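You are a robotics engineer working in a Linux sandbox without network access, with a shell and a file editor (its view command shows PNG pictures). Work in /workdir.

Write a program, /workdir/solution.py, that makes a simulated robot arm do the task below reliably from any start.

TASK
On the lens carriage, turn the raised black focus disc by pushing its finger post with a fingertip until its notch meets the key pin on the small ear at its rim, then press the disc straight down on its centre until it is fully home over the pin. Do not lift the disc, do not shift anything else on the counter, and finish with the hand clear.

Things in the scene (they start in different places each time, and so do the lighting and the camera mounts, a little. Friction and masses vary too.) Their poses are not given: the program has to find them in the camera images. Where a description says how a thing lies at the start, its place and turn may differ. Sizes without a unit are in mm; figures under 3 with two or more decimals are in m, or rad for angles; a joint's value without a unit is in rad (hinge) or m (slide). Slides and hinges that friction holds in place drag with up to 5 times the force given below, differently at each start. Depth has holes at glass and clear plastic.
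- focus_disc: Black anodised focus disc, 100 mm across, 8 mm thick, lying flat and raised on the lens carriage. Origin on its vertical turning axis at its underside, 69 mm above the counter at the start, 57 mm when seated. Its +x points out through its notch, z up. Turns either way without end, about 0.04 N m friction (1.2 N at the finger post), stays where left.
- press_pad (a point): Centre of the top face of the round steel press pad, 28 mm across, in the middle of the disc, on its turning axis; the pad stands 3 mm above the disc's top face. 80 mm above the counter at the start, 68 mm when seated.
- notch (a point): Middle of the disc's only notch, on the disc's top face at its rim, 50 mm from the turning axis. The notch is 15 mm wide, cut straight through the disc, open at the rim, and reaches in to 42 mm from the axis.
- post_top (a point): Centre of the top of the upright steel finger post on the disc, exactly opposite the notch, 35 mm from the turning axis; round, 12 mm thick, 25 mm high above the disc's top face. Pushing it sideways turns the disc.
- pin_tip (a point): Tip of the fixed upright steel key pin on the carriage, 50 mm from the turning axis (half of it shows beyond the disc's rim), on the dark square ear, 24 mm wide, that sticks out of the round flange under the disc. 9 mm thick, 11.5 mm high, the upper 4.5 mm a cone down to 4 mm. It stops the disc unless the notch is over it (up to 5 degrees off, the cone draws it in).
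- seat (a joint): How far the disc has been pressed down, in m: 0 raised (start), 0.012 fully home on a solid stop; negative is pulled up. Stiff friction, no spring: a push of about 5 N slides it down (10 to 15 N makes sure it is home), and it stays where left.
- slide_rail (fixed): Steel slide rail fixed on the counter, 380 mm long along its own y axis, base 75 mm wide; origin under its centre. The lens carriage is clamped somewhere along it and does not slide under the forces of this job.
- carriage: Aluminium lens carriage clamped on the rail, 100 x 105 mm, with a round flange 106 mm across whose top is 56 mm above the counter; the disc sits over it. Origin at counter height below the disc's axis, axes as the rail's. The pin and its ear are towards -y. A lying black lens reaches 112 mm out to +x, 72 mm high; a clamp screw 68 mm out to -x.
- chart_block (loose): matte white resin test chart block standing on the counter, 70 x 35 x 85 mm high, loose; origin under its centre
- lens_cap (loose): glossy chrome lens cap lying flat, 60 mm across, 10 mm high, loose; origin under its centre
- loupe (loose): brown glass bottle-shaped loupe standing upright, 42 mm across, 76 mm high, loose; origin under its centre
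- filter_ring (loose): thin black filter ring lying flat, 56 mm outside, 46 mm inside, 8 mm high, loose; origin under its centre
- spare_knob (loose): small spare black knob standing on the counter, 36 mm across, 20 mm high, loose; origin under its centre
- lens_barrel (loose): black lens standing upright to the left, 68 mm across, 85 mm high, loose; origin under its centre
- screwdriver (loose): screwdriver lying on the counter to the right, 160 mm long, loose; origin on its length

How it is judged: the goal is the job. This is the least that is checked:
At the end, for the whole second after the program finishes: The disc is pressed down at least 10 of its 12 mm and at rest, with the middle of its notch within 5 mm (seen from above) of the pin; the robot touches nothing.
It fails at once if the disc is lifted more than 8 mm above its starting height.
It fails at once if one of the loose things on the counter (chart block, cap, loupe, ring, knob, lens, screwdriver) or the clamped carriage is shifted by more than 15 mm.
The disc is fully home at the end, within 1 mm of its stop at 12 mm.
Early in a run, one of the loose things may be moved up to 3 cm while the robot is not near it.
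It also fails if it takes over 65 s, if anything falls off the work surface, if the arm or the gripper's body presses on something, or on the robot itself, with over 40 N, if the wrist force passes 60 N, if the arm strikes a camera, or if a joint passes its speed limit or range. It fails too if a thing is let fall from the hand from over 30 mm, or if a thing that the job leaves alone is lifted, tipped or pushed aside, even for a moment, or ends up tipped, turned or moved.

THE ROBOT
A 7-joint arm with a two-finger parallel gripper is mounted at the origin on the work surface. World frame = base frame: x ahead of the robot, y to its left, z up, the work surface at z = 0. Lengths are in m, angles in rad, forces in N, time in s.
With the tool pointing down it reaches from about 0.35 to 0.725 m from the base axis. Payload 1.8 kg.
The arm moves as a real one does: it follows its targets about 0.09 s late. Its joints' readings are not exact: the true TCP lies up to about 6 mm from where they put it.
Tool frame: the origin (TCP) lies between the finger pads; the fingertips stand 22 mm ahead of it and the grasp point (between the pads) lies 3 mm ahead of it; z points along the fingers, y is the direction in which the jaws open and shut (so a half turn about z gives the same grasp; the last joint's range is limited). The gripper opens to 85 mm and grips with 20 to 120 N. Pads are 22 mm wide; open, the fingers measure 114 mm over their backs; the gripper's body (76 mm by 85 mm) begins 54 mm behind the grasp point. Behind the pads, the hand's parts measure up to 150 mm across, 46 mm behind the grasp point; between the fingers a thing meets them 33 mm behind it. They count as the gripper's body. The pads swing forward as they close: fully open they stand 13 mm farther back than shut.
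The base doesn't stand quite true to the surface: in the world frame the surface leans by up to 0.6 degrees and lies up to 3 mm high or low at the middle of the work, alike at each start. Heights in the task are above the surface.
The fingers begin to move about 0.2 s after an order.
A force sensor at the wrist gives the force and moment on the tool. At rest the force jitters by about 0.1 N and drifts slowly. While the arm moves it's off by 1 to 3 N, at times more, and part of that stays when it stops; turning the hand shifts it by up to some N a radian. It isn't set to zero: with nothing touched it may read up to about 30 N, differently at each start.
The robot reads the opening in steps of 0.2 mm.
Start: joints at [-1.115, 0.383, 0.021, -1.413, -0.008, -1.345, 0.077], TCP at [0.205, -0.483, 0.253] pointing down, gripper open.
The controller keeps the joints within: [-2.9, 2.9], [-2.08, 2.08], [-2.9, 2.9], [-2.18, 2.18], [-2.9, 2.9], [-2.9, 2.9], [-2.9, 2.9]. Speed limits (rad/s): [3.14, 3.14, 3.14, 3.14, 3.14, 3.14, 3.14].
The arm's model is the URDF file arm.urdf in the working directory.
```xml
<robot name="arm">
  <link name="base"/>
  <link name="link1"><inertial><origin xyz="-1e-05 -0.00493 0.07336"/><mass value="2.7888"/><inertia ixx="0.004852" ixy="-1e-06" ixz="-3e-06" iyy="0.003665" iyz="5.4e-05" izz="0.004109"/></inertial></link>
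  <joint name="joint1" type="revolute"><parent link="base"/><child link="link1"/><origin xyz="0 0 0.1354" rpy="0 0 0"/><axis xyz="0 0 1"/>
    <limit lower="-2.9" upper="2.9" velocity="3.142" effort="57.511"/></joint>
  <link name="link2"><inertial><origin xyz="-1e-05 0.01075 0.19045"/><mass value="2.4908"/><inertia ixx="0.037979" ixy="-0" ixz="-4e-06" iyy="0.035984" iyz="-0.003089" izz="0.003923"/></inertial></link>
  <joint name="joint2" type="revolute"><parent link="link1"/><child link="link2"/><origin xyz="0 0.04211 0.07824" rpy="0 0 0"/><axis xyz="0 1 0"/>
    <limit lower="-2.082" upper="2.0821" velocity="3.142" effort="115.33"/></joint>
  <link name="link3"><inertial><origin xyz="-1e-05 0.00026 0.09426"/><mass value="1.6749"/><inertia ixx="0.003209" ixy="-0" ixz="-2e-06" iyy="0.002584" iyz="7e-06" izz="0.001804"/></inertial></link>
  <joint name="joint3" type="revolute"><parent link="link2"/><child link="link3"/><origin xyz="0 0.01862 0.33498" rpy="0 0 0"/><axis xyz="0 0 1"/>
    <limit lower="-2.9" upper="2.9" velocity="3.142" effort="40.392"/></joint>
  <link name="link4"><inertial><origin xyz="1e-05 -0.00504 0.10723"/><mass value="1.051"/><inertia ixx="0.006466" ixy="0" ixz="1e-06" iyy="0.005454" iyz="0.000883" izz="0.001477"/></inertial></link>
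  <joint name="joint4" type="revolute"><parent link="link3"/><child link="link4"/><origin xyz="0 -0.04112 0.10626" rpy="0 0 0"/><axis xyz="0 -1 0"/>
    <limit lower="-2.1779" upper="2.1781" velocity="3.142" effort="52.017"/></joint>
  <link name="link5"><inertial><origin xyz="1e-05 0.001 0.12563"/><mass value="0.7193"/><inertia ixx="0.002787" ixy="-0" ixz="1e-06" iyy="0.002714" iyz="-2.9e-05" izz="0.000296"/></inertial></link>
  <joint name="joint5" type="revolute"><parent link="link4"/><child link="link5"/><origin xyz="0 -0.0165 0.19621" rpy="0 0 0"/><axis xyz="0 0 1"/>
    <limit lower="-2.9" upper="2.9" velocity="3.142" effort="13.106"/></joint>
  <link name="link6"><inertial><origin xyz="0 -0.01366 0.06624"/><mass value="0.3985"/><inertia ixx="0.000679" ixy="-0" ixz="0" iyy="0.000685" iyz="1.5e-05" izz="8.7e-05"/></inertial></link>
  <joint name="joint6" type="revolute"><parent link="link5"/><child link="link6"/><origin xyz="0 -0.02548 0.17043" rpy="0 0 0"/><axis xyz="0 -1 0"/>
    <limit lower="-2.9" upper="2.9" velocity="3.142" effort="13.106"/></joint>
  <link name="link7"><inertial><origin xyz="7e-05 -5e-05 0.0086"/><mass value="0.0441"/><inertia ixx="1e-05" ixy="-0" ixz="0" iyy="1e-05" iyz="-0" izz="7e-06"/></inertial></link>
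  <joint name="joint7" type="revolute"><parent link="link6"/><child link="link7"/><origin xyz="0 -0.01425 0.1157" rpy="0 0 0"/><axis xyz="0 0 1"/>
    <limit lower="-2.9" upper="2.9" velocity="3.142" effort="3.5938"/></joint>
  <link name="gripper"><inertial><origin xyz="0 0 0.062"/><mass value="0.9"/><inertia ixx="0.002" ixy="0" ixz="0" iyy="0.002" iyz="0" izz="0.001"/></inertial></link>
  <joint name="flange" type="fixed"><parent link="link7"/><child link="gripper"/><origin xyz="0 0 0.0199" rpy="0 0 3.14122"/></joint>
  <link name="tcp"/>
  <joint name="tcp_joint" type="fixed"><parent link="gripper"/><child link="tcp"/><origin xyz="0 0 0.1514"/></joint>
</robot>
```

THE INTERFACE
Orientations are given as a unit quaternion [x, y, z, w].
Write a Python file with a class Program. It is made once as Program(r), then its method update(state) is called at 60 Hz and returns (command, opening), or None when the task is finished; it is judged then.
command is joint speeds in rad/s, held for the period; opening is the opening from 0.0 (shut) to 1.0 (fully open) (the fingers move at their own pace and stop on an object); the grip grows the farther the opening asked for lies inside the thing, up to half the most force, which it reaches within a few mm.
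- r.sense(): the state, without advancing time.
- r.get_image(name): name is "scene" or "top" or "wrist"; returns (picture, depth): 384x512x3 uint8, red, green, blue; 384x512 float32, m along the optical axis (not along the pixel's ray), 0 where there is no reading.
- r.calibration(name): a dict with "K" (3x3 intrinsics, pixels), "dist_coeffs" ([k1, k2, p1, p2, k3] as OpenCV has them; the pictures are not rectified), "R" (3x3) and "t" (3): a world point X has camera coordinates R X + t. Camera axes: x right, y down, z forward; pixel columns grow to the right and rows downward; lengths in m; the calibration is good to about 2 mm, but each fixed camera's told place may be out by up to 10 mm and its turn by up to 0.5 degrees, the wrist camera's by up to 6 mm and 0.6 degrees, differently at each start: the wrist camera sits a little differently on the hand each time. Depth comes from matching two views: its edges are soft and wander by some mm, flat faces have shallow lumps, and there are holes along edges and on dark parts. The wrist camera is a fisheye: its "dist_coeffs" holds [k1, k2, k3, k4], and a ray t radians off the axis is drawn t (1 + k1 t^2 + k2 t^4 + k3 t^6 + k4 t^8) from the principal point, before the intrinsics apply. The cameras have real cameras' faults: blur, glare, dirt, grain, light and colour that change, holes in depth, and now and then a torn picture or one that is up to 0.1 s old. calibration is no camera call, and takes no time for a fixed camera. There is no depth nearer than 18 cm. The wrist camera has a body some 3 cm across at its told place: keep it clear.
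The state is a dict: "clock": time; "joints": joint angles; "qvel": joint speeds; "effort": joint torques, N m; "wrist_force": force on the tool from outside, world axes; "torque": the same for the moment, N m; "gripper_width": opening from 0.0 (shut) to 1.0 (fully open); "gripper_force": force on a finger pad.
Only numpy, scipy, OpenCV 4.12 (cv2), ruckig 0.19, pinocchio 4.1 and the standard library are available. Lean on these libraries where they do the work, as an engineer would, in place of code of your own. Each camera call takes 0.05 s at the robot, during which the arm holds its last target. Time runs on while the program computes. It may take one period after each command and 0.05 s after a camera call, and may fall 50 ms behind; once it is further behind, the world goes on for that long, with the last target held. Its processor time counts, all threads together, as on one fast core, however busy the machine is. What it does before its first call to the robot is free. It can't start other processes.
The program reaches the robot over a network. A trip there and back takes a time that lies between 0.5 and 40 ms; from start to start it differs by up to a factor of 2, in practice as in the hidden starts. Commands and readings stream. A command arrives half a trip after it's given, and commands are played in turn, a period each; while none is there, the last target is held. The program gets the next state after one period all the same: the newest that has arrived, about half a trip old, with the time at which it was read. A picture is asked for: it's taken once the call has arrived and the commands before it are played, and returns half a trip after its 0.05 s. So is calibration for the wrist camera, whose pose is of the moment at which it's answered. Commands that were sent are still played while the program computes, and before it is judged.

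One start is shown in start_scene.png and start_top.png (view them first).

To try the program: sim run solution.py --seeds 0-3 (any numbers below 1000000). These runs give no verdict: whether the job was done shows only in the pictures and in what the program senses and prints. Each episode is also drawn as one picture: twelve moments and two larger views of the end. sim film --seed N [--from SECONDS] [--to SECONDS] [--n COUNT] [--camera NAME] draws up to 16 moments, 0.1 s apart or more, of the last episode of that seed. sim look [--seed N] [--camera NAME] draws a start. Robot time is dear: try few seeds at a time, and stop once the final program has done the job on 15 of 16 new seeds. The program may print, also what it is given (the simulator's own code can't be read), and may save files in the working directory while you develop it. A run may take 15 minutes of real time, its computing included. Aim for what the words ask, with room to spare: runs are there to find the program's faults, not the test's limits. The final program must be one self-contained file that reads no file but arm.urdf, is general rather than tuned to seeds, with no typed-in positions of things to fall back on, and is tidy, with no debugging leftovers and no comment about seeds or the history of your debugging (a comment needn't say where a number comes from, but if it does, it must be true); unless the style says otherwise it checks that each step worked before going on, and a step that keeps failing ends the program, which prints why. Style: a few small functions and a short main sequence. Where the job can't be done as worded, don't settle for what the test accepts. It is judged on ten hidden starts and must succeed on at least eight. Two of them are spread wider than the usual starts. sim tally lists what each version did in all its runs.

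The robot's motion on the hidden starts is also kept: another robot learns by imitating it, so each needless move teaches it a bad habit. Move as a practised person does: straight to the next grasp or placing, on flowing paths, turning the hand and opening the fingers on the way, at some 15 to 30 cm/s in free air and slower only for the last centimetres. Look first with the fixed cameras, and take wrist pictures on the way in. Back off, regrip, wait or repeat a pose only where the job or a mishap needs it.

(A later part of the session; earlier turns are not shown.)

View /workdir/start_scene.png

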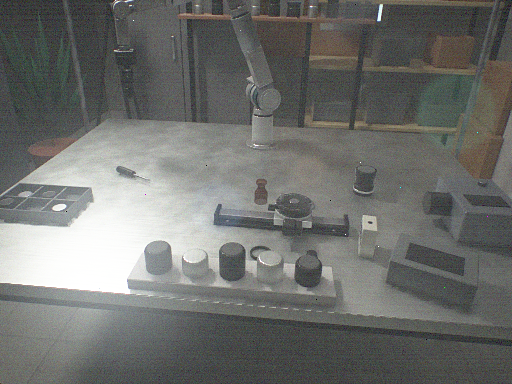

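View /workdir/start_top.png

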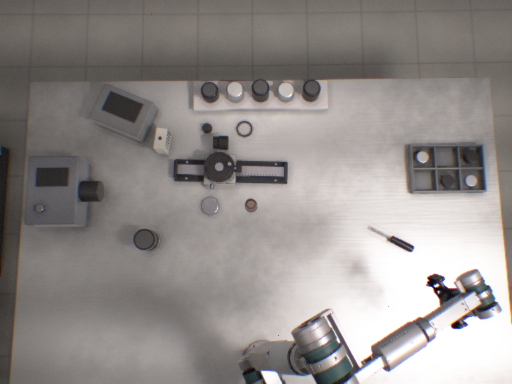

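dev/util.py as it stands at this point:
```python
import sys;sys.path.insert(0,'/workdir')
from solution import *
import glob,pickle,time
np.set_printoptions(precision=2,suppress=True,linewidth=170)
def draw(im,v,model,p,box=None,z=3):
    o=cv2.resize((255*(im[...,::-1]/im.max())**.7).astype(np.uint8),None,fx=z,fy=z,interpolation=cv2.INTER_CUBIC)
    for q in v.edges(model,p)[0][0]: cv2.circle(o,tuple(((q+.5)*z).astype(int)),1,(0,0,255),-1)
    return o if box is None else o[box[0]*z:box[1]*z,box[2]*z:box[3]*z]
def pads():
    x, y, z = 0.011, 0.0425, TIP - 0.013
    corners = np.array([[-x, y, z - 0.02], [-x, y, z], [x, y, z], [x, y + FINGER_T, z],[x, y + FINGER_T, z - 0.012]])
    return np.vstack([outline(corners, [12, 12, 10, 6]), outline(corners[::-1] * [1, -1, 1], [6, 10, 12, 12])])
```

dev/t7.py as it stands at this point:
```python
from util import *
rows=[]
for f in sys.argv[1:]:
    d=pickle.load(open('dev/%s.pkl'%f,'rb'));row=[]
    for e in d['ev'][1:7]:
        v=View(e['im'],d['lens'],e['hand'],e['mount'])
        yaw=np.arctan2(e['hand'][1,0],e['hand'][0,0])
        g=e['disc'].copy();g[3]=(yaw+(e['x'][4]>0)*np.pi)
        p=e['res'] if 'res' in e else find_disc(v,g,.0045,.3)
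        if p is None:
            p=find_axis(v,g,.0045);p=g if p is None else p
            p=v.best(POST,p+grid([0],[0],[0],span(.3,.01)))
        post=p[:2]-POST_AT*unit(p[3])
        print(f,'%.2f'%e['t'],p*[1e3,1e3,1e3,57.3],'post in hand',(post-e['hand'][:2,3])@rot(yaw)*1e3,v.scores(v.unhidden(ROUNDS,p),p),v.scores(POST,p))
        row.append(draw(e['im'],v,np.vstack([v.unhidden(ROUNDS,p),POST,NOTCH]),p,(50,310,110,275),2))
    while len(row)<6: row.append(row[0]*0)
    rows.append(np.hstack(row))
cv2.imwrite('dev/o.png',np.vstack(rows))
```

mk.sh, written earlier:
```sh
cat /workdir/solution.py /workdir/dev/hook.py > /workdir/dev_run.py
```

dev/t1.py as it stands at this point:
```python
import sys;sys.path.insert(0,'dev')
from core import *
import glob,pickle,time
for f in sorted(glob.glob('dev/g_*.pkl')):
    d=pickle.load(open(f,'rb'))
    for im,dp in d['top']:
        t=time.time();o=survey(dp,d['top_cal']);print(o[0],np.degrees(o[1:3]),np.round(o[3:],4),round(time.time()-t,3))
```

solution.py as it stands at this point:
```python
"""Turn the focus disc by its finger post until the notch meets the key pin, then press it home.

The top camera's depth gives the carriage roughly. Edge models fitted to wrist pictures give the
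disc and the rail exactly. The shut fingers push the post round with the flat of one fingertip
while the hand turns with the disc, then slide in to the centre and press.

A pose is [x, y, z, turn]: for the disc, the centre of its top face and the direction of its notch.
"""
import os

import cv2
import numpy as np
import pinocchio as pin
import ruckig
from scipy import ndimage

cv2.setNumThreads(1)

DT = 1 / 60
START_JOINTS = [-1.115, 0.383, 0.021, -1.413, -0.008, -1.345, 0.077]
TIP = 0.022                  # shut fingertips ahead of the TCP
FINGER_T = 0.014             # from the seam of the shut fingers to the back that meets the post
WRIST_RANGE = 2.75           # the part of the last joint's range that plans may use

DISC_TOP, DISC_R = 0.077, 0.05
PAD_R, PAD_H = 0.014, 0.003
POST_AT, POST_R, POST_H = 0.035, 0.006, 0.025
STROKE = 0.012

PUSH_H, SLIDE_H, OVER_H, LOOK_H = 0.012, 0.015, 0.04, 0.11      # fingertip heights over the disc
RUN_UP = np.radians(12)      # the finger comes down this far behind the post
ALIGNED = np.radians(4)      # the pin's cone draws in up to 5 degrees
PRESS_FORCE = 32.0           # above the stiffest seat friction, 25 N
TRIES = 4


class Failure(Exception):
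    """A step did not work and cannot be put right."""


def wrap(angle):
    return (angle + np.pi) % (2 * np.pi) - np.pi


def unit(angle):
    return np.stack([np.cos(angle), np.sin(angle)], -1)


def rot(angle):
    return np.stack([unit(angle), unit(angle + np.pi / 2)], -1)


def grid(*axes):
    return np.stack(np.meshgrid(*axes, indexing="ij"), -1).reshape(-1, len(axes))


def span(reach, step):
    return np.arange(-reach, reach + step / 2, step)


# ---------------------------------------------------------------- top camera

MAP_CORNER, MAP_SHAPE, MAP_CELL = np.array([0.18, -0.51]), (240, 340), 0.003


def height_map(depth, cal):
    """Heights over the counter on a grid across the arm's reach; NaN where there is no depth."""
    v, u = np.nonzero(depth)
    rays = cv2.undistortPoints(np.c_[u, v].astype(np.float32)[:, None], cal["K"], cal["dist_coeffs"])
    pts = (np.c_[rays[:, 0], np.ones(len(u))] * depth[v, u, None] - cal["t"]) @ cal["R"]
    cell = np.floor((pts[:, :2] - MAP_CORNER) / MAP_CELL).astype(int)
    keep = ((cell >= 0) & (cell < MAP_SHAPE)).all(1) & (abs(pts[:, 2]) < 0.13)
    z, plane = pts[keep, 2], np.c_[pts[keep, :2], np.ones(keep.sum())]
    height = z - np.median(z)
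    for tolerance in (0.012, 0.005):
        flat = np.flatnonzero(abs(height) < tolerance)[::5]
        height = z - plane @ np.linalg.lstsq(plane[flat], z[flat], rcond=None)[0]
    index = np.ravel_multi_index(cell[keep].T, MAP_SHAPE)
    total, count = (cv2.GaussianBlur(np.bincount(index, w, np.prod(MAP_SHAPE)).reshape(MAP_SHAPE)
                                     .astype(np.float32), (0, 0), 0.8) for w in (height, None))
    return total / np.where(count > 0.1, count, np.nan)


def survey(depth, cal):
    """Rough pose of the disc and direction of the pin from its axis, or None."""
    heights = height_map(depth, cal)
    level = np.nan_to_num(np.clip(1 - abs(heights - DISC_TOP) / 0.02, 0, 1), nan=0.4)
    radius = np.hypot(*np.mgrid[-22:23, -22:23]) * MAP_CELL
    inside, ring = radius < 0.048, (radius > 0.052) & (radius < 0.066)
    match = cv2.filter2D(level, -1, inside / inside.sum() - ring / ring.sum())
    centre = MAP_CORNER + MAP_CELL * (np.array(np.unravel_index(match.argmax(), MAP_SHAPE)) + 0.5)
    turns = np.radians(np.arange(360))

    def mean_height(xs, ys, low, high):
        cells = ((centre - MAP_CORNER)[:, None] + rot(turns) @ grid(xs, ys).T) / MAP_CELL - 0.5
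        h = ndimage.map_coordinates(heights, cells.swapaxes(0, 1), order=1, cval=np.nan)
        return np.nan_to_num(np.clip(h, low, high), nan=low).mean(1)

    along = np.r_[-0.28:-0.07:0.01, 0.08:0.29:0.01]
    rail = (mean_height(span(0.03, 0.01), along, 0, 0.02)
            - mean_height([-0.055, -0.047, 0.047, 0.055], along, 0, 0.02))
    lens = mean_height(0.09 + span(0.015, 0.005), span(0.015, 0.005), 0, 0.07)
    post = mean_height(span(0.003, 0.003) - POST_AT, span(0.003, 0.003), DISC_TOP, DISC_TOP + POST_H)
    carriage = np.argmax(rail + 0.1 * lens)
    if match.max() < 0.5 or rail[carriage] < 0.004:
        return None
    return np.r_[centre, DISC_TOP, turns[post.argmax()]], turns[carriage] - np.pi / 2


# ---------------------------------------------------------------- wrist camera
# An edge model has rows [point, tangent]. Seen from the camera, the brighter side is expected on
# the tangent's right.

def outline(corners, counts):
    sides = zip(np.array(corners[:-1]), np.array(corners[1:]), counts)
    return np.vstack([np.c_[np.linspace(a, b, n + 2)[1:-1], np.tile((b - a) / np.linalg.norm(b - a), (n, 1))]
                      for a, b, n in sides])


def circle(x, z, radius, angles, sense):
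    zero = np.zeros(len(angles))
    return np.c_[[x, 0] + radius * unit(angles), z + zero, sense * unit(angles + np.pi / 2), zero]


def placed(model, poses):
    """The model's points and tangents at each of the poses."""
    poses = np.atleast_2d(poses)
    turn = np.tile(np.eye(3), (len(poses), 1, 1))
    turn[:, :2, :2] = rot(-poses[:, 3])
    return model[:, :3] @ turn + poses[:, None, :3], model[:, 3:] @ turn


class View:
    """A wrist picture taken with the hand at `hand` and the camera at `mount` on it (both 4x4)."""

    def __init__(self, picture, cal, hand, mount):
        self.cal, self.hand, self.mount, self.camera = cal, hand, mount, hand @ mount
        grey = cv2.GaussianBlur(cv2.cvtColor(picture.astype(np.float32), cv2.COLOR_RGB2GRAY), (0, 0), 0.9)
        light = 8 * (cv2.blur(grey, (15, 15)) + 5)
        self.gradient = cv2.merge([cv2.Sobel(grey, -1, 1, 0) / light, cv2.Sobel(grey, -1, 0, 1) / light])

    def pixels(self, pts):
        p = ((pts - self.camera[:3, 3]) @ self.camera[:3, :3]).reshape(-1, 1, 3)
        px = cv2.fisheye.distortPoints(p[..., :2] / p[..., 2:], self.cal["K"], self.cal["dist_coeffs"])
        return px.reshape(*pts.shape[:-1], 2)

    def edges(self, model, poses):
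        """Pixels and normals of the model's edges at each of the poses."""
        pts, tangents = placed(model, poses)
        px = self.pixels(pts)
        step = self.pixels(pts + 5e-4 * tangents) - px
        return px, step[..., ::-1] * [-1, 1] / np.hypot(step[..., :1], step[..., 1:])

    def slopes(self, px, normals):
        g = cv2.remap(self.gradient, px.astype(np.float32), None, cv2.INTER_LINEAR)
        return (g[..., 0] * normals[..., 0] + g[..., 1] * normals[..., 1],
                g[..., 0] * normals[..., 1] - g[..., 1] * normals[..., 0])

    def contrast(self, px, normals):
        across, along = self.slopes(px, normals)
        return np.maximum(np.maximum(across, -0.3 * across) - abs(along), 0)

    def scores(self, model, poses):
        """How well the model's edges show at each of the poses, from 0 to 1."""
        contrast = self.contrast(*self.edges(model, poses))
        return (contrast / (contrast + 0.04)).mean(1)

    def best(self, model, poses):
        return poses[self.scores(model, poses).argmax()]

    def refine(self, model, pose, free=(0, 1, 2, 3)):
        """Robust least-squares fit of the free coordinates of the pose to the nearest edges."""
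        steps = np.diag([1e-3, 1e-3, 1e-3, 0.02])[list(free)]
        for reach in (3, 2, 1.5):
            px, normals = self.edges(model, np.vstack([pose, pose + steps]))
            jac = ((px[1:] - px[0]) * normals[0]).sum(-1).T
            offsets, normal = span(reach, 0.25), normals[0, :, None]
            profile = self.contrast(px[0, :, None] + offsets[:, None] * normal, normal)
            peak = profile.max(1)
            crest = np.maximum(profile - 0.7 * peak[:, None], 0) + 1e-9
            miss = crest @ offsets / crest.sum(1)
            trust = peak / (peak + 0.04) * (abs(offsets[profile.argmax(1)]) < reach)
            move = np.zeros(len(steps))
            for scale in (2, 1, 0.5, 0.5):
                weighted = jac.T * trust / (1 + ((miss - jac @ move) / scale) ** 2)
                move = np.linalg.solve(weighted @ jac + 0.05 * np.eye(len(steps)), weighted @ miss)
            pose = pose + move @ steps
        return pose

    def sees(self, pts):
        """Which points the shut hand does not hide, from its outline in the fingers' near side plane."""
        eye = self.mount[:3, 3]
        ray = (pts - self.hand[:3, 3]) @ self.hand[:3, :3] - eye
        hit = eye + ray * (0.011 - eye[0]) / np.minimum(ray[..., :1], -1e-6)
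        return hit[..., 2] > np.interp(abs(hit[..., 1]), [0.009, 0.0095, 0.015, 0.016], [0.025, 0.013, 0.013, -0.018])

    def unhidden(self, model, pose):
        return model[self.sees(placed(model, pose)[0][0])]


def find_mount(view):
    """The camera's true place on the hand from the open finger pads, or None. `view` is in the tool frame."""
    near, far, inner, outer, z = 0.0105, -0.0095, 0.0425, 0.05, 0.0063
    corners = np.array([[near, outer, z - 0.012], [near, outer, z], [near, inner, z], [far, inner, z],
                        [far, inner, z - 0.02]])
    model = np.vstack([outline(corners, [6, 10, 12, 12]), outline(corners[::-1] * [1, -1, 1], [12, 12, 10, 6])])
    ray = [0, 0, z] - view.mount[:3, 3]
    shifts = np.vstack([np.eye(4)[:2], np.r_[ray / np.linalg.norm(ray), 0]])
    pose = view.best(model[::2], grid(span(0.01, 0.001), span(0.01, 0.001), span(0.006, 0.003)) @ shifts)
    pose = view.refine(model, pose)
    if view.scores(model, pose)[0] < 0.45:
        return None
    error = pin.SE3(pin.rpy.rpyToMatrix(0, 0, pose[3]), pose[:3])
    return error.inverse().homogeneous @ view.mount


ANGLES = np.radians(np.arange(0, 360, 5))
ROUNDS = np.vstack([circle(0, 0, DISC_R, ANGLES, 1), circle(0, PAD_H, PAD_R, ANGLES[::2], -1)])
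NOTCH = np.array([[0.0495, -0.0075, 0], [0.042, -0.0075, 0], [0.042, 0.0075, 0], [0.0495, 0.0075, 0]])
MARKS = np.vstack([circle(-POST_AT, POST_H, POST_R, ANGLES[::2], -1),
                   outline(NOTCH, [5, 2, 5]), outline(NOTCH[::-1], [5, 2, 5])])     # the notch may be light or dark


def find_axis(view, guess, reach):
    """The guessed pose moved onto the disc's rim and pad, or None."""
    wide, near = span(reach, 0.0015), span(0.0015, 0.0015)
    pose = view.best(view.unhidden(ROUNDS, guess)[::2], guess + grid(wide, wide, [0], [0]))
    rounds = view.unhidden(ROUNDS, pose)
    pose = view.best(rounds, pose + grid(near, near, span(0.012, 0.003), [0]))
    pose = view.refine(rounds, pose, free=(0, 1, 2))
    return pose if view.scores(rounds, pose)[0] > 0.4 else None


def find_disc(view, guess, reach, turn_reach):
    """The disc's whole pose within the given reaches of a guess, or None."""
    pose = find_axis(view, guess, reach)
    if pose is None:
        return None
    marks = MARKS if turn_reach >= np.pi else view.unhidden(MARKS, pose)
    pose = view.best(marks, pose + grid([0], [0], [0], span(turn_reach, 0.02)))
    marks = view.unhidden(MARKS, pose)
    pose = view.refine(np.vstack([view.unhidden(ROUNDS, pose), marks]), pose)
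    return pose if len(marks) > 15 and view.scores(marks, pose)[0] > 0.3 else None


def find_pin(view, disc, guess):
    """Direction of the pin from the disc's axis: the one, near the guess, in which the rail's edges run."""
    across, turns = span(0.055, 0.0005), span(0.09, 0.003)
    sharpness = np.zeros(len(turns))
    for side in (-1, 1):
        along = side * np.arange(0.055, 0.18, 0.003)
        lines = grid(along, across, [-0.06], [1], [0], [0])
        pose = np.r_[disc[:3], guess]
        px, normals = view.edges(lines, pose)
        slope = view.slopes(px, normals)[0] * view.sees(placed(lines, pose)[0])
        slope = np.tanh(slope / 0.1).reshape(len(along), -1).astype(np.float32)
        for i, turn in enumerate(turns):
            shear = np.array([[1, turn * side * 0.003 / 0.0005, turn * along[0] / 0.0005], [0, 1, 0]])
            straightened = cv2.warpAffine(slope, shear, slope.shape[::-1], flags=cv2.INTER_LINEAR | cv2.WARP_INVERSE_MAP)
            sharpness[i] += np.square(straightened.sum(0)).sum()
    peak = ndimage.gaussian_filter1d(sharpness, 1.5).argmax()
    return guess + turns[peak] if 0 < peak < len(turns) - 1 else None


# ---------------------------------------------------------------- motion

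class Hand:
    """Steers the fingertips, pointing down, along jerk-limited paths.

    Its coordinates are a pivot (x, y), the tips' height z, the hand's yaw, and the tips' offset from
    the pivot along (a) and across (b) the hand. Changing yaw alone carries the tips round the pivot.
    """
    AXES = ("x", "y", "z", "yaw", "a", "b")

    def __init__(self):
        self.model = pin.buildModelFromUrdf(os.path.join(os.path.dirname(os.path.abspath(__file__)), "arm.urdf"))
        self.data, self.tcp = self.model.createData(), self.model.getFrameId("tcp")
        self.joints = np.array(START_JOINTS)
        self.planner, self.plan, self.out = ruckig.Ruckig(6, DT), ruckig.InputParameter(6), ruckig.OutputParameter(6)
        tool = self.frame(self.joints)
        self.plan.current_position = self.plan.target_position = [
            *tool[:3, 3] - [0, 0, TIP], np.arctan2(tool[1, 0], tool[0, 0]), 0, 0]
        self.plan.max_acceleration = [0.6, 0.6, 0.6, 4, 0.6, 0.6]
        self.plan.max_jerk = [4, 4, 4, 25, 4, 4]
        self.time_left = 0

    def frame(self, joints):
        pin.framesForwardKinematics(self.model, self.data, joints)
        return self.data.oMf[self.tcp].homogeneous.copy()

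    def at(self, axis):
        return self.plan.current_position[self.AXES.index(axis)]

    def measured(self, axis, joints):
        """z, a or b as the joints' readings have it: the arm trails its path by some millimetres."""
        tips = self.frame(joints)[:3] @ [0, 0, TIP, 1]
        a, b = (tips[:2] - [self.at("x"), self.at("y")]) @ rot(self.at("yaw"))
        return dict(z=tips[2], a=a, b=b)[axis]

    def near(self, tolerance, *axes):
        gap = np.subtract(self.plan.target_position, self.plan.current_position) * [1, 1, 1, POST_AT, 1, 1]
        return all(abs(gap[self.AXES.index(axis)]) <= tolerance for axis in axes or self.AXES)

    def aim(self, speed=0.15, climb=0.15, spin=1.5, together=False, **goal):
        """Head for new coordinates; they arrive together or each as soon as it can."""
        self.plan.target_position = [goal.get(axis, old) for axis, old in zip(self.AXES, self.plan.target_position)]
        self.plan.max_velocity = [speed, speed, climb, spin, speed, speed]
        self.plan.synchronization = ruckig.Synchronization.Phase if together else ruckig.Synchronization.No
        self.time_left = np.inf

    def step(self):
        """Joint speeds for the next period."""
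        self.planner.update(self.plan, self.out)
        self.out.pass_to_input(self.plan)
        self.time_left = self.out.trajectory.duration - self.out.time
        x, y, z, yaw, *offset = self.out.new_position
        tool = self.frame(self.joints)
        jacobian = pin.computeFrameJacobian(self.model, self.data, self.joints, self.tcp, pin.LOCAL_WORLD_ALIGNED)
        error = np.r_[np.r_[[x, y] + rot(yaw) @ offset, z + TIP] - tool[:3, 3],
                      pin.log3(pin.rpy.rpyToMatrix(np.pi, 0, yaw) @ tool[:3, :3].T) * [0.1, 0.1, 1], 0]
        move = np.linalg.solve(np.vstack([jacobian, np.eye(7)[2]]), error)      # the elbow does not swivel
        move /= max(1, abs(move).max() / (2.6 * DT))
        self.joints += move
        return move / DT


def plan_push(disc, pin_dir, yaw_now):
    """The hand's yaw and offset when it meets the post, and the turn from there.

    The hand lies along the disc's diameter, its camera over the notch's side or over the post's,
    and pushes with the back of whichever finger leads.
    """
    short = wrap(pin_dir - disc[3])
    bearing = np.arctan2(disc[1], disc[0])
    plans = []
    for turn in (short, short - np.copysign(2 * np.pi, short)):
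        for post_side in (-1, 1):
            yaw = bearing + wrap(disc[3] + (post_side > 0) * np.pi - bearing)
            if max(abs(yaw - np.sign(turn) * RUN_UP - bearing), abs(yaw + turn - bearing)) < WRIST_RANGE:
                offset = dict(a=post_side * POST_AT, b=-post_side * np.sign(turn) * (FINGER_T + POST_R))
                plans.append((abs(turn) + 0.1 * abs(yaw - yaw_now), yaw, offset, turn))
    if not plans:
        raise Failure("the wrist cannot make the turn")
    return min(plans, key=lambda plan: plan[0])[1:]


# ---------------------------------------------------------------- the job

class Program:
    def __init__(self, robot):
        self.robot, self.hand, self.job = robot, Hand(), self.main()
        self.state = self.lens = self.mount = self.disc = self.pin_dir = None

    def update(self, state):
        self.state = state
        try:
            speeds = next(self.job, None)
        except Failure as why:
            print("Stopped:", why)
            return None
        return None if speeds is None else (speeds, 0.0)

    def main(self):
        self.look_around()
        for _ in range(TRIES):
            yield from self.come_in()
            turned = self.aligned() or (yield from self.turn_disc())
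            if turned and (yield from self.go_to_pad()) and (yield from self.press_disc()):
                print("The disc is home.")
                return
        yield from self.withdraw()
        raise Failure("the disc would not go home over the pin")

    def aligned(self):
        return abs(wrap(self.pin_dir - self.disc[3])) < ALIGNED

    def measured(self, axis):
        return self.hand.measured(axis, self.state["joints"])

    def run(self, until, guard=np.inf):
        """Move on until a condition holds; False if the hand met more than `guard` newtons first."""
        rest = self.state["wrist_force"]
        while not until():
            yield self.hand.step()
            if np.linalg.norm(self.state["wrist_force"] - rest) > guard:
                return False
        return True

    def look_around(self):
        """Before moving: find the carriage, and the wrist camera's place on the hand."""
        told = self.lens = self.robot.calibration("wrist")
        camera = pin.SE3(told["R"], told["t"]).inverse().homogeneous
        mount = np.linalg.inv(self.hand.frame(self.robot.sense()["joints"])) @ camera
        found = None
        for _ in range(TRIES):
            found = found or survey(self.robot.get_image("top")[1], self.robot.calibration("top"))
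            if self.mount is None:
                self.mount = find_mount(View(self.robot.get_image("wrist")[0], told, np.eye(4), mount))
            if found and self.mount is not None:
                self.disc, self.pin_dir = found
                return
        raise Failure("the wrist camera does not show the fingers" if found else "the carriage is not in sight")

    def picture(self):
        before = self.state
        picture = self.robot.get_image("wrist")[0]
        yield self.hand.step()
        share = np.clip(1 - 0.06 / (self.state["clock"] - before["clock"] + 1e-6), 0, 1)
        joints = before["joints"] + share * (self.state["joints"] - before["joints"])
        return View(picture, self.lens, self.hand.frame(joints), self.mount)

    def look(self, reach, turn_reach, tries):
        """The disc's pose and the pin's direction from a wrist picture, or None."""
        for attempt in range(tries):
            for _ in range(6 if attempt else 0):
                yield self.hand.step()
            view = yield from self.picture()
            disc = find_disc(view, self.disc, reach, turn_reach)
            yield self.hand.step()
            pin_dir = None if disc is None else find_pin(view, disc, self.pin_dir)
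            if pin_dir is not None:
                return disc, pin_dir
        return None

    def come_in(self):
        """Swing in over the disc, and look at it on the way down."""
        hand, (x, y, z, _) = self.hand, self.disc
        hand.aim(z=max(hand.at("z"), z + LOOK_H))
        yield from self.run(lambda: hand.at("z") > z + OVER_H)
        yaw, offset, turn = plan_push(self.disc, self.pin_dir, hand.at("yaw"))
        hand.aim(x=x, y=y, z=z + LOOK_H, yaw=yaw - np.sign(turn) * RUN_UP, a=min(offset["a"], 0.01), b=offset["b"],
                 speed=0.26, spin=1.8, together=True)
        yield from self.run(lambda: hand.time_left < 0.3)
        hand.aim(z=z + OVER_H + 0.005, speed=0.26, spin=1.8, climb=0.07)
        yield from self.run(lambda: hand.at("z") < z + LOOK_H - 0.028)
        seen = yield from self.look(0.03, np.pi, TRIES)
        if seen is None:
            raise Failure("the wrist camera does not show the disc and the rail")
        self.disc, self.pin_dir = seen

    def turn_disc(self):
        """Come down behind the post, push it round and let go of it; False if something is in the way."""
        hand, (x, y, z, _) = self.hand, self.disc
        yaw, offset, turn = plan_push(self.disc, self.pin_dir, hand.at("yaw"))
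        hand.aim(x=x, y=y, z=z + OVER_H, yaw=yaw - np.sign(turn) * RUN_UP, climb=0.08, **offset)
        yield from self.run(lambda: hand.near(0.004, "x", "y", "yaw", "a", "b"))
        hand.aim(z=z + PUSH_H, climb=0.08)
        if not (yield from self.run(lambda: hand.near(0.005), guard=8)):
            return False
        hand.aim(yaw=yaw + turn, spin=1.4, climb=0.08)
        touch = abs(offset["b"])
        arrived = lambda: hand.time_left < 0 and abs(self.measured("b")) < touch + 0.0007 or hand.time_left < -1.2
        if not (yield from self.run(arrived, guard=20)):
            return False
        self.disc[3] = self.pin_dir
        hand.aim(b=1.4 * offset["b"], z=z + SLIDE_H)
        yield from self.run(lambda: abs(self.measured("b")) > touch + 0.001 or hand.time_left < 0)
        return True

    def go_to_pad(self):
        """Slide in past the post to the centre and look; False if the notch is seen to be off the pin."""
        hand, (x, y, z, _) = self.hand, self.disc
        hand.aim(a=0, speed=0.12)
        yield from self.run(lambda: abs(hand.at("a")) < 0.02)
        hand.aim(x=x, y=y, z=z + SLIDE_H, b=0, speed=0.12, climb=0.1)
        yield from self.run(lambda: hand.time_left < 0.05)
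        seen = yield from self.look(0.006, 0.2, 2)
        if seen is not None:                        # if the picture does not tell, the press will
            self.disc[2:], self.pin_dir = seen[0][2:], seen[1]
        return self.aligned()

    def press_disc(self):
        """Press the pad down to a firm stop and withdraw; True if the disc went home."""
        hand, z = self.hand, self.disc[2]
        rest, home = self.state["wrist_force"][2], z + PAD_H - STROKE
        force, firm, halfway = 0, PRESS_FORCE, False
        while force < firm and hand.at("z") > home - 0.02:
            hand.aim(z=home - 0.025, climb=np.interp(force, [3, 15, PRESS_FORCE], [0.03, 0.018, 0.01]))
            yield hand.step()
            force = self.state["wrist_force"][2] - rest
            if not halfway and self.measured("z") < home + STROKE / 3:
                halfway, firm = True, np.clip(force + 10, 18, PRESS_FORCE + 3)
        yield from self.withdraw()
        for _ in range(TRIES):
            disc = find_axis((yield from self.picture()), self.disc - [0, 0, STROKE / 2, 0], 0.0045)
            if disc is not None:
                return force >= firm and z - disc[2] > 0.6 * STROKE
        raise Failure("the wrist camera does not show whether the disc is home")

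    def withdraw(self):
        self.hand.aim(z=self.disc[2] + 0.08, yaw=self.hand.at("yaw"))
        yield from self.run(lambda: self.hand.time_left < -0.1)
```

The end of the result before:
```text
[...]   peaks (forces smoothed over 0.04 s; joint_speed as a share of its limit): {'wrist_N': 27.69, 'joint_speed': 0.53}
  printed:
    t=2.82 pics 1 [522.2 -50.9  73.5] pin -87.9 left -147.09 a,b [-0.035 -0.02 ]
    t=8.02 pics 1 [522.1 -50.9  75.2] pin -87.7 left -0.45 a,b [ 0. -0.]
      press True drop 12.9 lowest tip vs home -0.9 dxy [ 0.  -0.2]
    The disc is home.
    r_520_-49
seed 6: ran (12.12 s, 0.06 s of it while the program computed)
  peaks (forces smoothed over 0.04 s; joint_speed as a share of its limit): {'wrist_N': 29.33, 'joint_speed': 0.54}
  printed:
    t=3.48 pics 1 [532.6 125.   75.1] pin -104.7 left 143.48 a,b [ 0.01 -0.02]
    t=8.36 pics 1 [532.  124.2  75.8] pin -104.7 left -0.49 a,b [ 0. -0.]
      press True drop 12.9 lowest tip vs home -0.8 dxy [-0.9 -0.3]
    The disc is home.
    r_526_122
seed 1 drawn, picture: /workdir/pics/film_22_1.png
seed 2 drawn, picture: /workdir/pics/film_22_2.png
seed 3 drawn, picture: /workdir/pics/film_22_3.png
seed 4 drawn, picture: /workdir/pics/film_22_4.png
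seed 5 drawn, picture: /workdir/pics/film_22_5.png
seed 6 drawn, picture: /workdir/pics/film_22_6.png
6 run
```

```bash
cd /workdir; cat > dev/t7.py <<'E'
from util import *
import os
fs=['dev/%s.pkl'%f for f in sys.argv[2:]] or sorted(glob.glob('dev/r_*.pkl'),key=os.path.getmtime)[-int(sys.argv[1]):]
cols=[];plots=[];h=Hand()
for f in fs:
    d=pickle.load(open(f,'rb'));col=[]
    for e in (d['ev'][0],d['ev'][-2],d['ev'][-1]):
        v=View(e['im'],d['lens'],e['hand'],e['mount']);p=e.get('res',e['disc'])
        R,M=v.unhidden(ROUNDS,p),v.unhidden(MARKS,p)
        print(f,v.scores(R,p),v.scores(M,p),len(M),end=' | ') if len(M) else 0
        col.append(draw(e['im'],v,np.vstack([R,M]),p,(80,280,140,305),2))
    print((d['ev'][0]['mount'][:3,3]-[.0678,.0169,-.1211])*1e3)
    cols.append(np.vstack(col))
    t=np.array([l[0]['clock'] for l in d['log']]);P=np.array([h.frame(l[0]['joints'])[:3,3] for l in d['log']])
    sp=np.linalg.norm(np.diff(P,axis=0),axis=1)/np.maximum(np.diff(t),1e-3);F=np.array([l[0]['wrist_force']-d['log'][0][0]['wrist_force'] for l in d['log']])
    o=np.full((250,990,3),255,np.uint8)
    for k in range(14): cv2.line(o,(k*70,0),(k*70,250),(220,)*3)
    for k in range(4): cv2.line(o,(0,240-k*60),(990,240-k*60),(220,)*3)
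    for y,c in ((np.r_[0,sp]*600,(255,0,0)),(np.linalg.norm(F,axis=1)*6,(0,0,255)),((P[:,2]-TIP)*1000,(0,150,0))):
        cv2.polylines(o,[np.c_[t*70,240-y].astype(np.int32)],False,c)
    plots.append(o)
cv2.imwrite('dev/o.png',np.vstack([np.hstack(cols[:6]),np.hstack(plots[:2]),np.hstack(plots[2:4])]))
E
python3 dev/t7.py 6
```

View /workdir/dev/o.png

View /workdir/pics/film_22_6.png

```text
dev/r_548_68.pkl [0.69] [0.83] 36 | dev/r_548_68.pkl [0.79] [0.68] 36 | dev/r_548_68.pkl [0.76] [0.8] 36 | [ 5.06 -2.65 -1.38]
dev/r_490_-106.pkl [0.72] [0.74] 60 | dev/r_490_-106.pkl [0.64] [0.5] 24 | dev/r_490_-106.pkl [0.67] [0.64] 24 | [ 0.12 -1.26  2.23]
dev/r_478_110.pkl [0.72] [0.65] 51 | dev/r_478_110.pkl [0.69] [0.31] 24 | dev/r_478_110.pkl [0.66] [0.44] 24 | [2.97 2.94 0.36]
dev/r_518_58.pkl [0.69] [0.49] 60 | dev/r_518_58.pkl [0.7] [0.68] 24 | dev/r_518_58.pkl [0.73] [0.7] 24 | [-0.56 -0.91 -5.17]
dev/r_520_-49.pkl [0.69] [0.65] 60 | dev/r_520_-49.pkl [0.72] [0.33] 24 | dev/r_520_-49.pkl [0.69] [0.69] 24 | [-3.65 -3.01 -3.11]
dev/r_526_122.pkl [0.7] [0.79] 36 | dev/r_526_122.pkl [0.78] [0.67] 36 | dev/r_526_122.pkl [0.74] [0.78] 36 | [ 0.83 -2.92  3.78]
```

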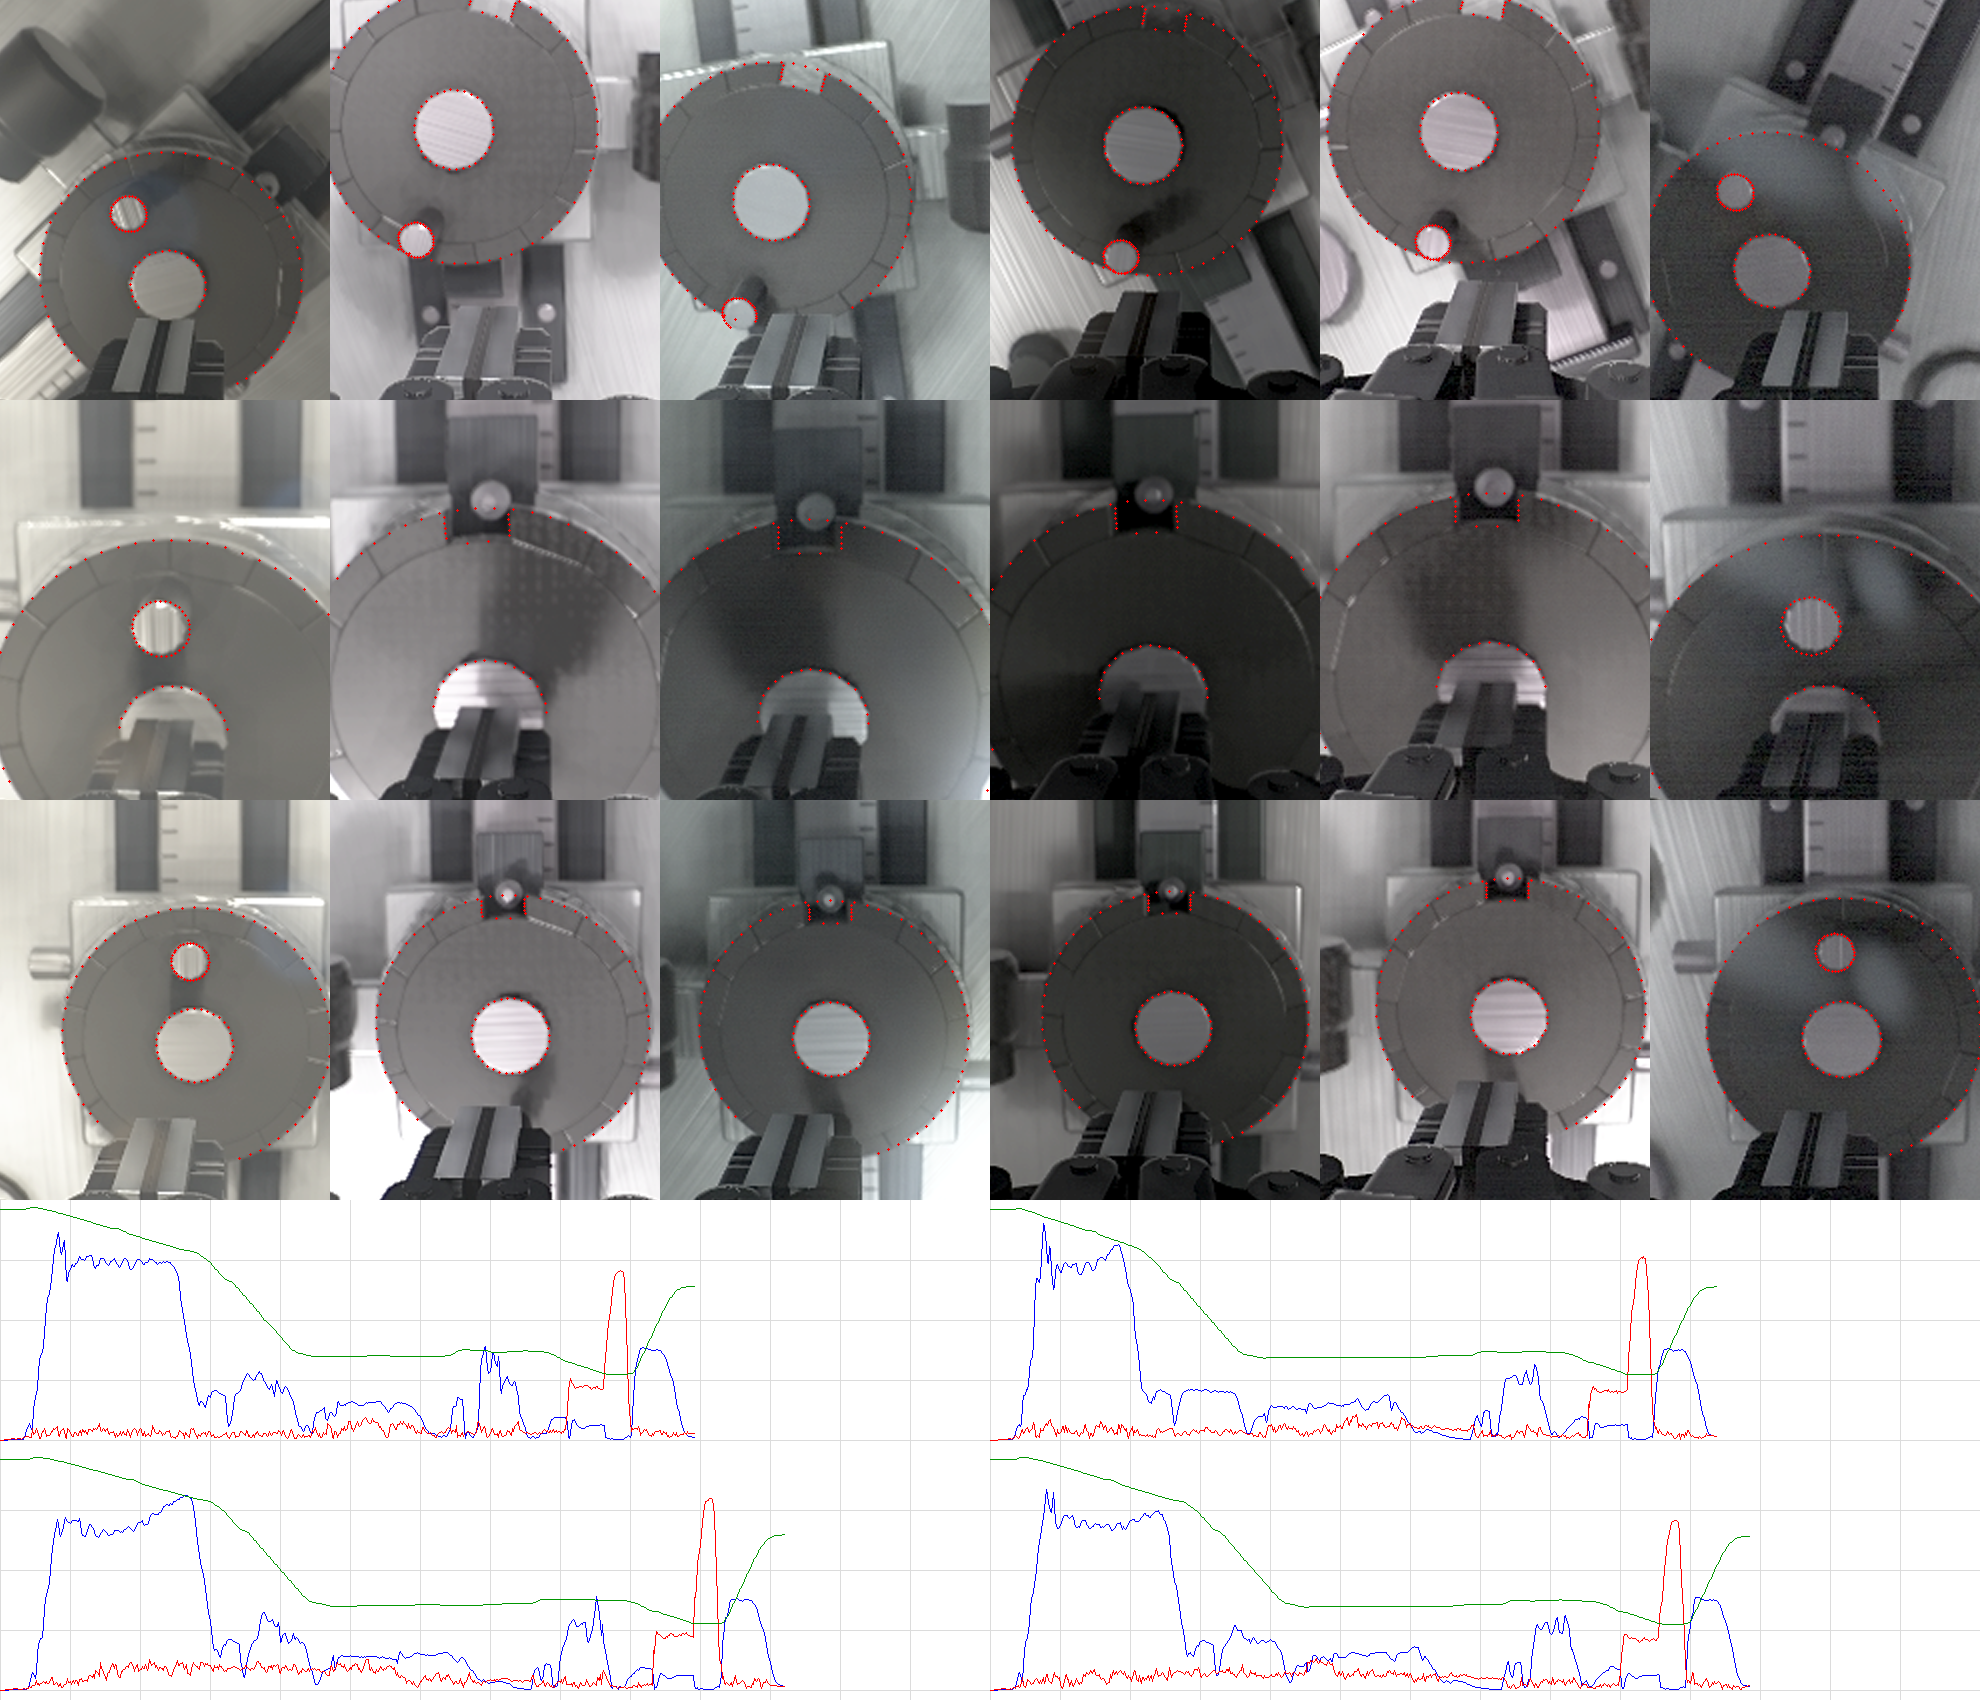

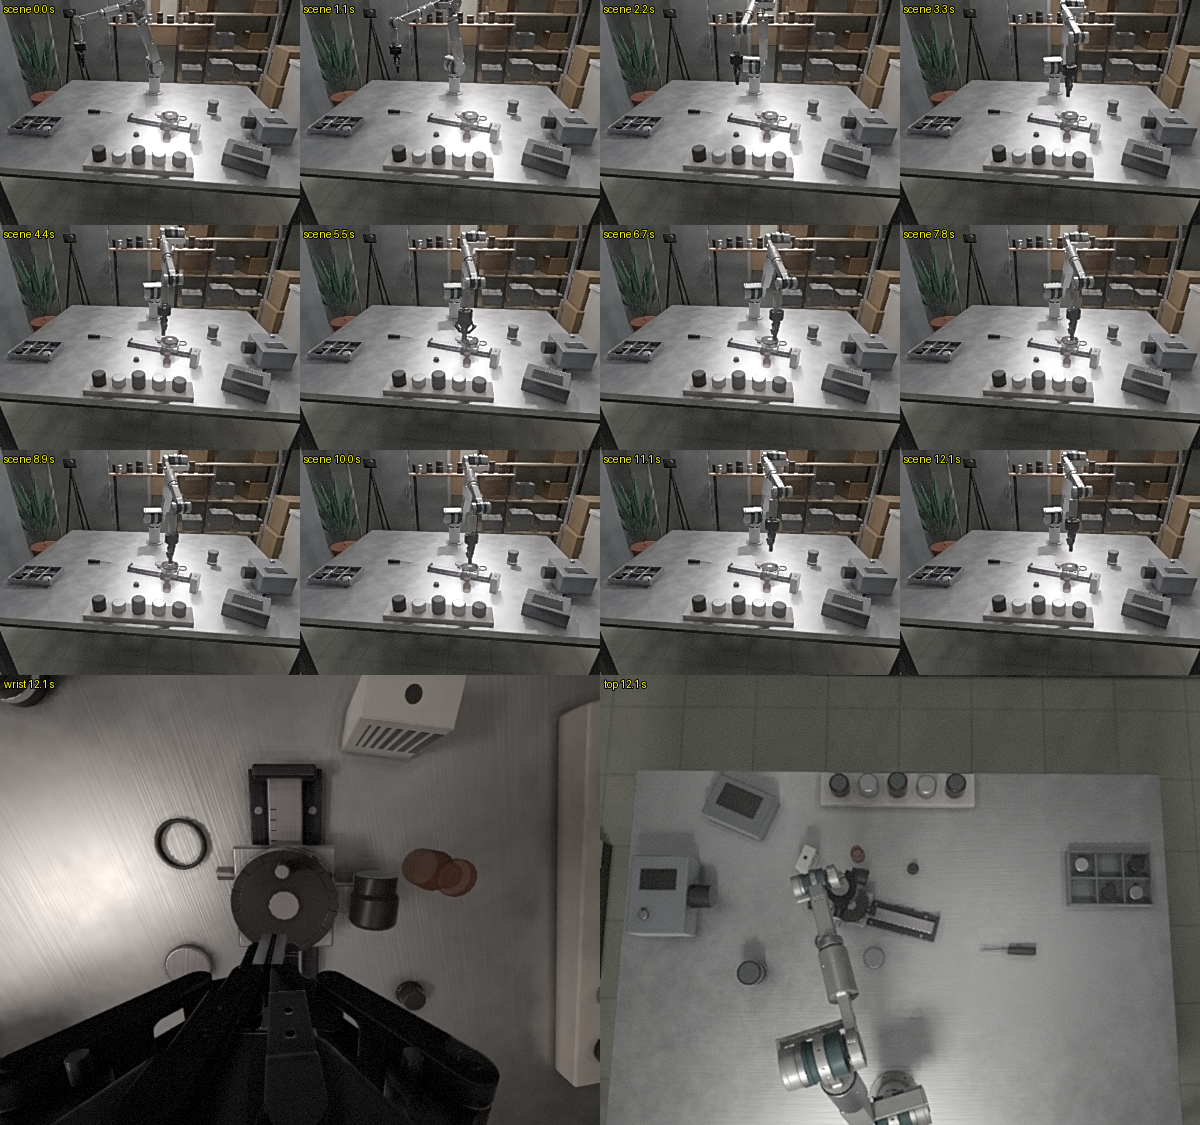

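```bash
cd /workdir; cat > dev/t10.py <<'E'
from util import *
import solution as S,inspect
src=inspect.getsource(S.survey).replace("    if match.max() < 0.5","    m2=match.copy();m2[ndimage.distance_transform_edt(match<match.max())<25]=0;print('   match %.2f next %.2f rail %.4f'%(match.max(),m2.max(),rail[carriage]),end=' ')\n    if 0 and match.max() < 0.5").replace("or rail[carriage] < 0.004","")
exec(src,S.__dict__)
for f in sorted(glob.glob('dev/g_*.pkl')):
    d=pickle.load(open(f,'rb'))
    for n in ('top','scene'):
      for k in (0,1):
        g,pd=S.survey(d[n][k][1],d[n+'_cal']);print(n,g*[1e3,1e3,1e3,57.3],np.degrees(wrap(pd)))
for f in sorted(glob.glob('dev/r_*.pkl')):
    d=pickle.load(open(f,'rb'));n,t,o,c=d['imgs'][0];e=d['ev'][0]
    g,pd=S.survey(o[1],c);print(f,(g-e['res'])[:2]*1e3,np.degrees(wrap(np.array([g[3]-e['res'][3],pd-e['respin']]))),'holes %.3f'%(o[1][100:260,150:350]==0).mean())
E
python3 dev/t10.py
```

```text
   match 0.83 next 0.34 rail 0.0084 top [ 493.5 -106.5   77.    59. ] -103.0
   match 0.85 next 0.29 rail 0.0090 top [ 490.5 -109.5   77.    58. ] -104.0
   match 0.55 next 0.28 rail 0.0049 scene [ 484.5  -100.5    77.     70.01] -104.99999999999999
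   match 0.53 next 0.31 rail 0.0053 scene [ 484.5 -103.5   77.    58. ] -105.99999999999997
   match 0.84 next 0.34 rail 0.0084 top [547.5   64.5   77.   160.01] -90.0
   match 0.82 next 0.32 rail 0.0085 top [547.5   64.5   77.   160.01] -87.0
   match 0.57 next 0.31 rail 0.0064 scene [529.5   70.5   77.   155.01] -88.0
   match 0.56 next 0.34 rail 0.0062 scene [529.5   70.5   77.   160.01] -88.0
   match 0.84 next 0.37 rail 0.0087 top [481.5  112.5   77.   110.01] -51.00000000000001
   match 0.84 next 0.36 rail 0.0085 top [478.5  112.5   77.   112.01] -51.00000000000001
   match 0.51 next 0.31 rail 0.0058 scene [484.5   91.5   77.    96.01] -54.0
   match 0.52 next 0.30 rail 0.0056 scene [481.5   91.5   77.   115.01] -52.0
   match 0.83 next 0.28 rail 0.0089 top [556.5   13.5   77.   185.01] -113.0
   match 0.80 next 0.34 rail 0.0087 top [556.5   13.5   77.   185.01] -113.0
   match 0.60 next 0.30 rail 0.0050 scene [535.5   13.5   77.   185.01] -111.00000000000001
   match 0.58 next 0.28 rail 0.0051 scene [535.5   16.5   77.   180.01] -109.99999999999997
   match 0.87 next 0.43 rail 0.0090 dev/r_478_110.pkl [-8.92 17.59] [3.29 1.2 ] holes 0.009
   match 0.84 next 0.30 rail 0.0092 dev/r_490_-106.pkl [-0.82 -4.56] [5.45 0.52] holes 0.011
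   match 0.83 next 0.36 rail 0.0091 dev/r_518_58.pkl [-6.79  5.71] [-1.79  0.17] holes 0.011
   match 0.80 next 0.33 rail 0.0083 dev/r_520_-49.pkl [-1.67  1.39] [-1.2   1.89] holes 0.011
   match 0.83 next 0.41 rail 0.0092 dev/r_526_122.pkl [-6.14 -3.52] [1.2  1.72] holes 0.011
   match 0.82 next 0.32 rail 0.0086 dev/r_548_68.pkl [11.2   3.79] [-4.89 -0.52] holes 0.014
   match 0.81 next 0.34 rail 0.0089 dev/r_556_13.pkl [5.31 0.47] [5.13 0.34] holes 0.012
```

```bash
cd /workdir; python3 - <<'E'
s=open('solution.py').read()
def rep(a,b,n=1):
    global s
    assert s.count(a)==n,a
    s=s.replace(a,b)
rep("match.max() < 0.5 or","match.max() < 0.48 or")
rep('''        for _ in range(TRIES):
            found = found or survey(self.robot.get_image("top")[1], self.robot.calibration("top"))
''','''        for name in ("top", "top", "scene", "scene"):
            found = found or survey(self.robot.get_image(name)[1], self.robot.calibration(name))
''')
rep("- top camera","- fixed cameras")
rep("span(0.09, 0.003)","span(0.12, 0.003)")
rep("self.look(0.03,","self.look(0.033,")
rep("speed=0.26","speed=0.24",2)
rep("hand.aim(z=max(hand.at(\"z\"), z + LOOK_H))","hand.aim(z=max(hand.at(\"z\"), z + LOOK_H), yaw=hand.at(\"yaw\"))")
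rep("yaw=yaw - np.sign(turn) * RUN_UP, climb=0.08, **offset)","yaw=yaw - np.sign(turn) * RUN_UP, climb=0.1, **offset)")
rep("hand.aim(z=z + PUSH_H, climb=0.08)","hand.aim(z=z + PUSH_H, climb=0.1)")
rep("hand.aim(yaw=yaw + turn, spin=1.4, climb=0.08)","hand.aim(yaw=yaw + turn, spin=1.5, climb=0.1)")
open('solution.py','w').write(s)
E
sh dev/mk.sh
cat dev_run.py > dev_f1.py; cat >> dev_f1.py <<'E'
_Q=Program
class Program(_Q):
    # first push aims 8 degrees wrong; in FAULT 2 the check before the press is blinded once too
    n=0;g=0
    def turn_disc(s):
        s.n+=1;p=s.pin_dir
        if s.n==1: s.pin_dir=p+np.sign(wrap(p-s.disc[3]))*SIGN*np.radians(8)
        o=yield from super().turn_disc()
        s.pin_dir=p; s.disc[3]=p
        return o
    def go_to_pad(s):
        o=yield from super().go_to_pad(); s.g+=1
        return o or (BLIND and s.g==1)
E
cp dev_f1.py dev_f2.py; echo "SIGN=1;BLIND=False" >> dev_f1.py;  echo "SIGN=-1;BLIND=True" >> dev_f2.py
sim run dev_f1.py --seeds 7-8; sim run dev_f2.py --seeds 9-10
```

```text
seed 7: ran (15.7 s, 0.05 s of it while the program computed)
  peaks (forces smoothed over 0.04 s; joint_speed as a share of its limit): {'wrist_N': 29.26, 'joint_speed': 0.49}
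  printed:
    t=3.05 pics 1 [493.5 -17.2  74.7] pin -87.1 left 75.47 a,b [ 0.01 -0.02]
    t=6.91 pics 1 [493.6 -17.1  75.3] pin -86.9 left -8.75 a,b [ 0. -0.]
    t=8.44 pics 1 [494.3 -17.3  74.8] pin -86.9 left -8.78 a,b [0.01 0.02]
    t=11.97 pics 1 [493.4 -16.8  75.3] pin -87.1 left -0.78 a,b [-0.  0.]
      press True drop 12.4 lowest tip vs home -0.6 dxy [-0.2 -0. ]
    The disc is home.
    r_494_-14
seed 8: ran (17.57 s, 0.06 s of it while the program computed)
  peaks (forces smoothed over 0.04 s; joint_speed as a share of its limit): {'wrist_N': 33.88, 'joint_speed': 0.61}
  printed:
    t=4.08 pics 1 [432.8 232.6  74.6] pin -55.5 left -149.67 a,b [-0.035 -0.02 ]
    t=9.47 pics 1 [432.9 231.8  76.3] pin -55.3 left 6.83 a,b [ 0. -0.]
    t=11.02 pics 1 [432.3 232.6  75.5] pin -55.7 left 6.85 a,b [-0.035  0.02 ]
    t=13.82 pics 1 [432.6 232.9  76.5] pin -55.5 left 1.50 a,b [-0.  0.]
      press True drop 12.1 lowest tip vs home -0.9 dxy [ 0.3 -0.2]
    The disc is home.
    r_434_227
seed 7 drawn, picture: /workdir/pics/film_24_7.png
seed 8 drawn, picture: /workdir/pics/film_24_8.png
2 run
seed 9: ran (10.41 s, 0.06 s of it while the program computed)
  peaks (forces smoothed over 0.04 s; joint_speed as a share of its limit): {'wrist_N': 29.6, 'joint_speed': 0.52}
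  printed:
    t=2.96 pics 1 [513.2 -44.3  74. ] pin -78.2 left 64.32 a,b [-0.035  0.02 ]
    look failed (0.006, 0.2, 2)
      press True drop 11.8 lowest tip vs home 0.4 dxy [ 1.4 -0.6]
    The disc is home.
    r_526_-37
seed 10: ran (17.14 s, 0.06 s of it while the program computed)
  peaks (forces smoothed over 0.04 s; joint_speed as a share of its limit): {'wrist_N': 37.5, 'joint_speed': 0.59}
  printed:
    t=2.87 pics 1 [504.9 -62.   73.5] pin -107.0 left -78.30 a,b [-0.035 -0.02 ]
    t=6.96 pics 1 [505.2 -62.5  74.6] pin -106.6 left -7.61 a,b [ 0. -0.]
      press False drop 2.3 lowest tip vs home 9.2 dxy [ 0.1 -1.1]
    t=10.28 pics 1 [505.1 -62.6  72.1] pin -106.6 left -8.20 a,b [-0.035 -0.02 ]
    t=13.47 pics 1 [504.3 -63.1  72.8] pin -106.6 left 0.24 a,b [ 0. -0.]
      press True drop 10.4 lowest tip vs home 1.5 dxy [-0.  -0.7]
    The disc is home.
    r_500_-58
seed 9 drawn, picture: /workdir/pics/film_26_9.png
seed 10 drawn, picture: /workdir/pics/film_26_10.png
2 run
```

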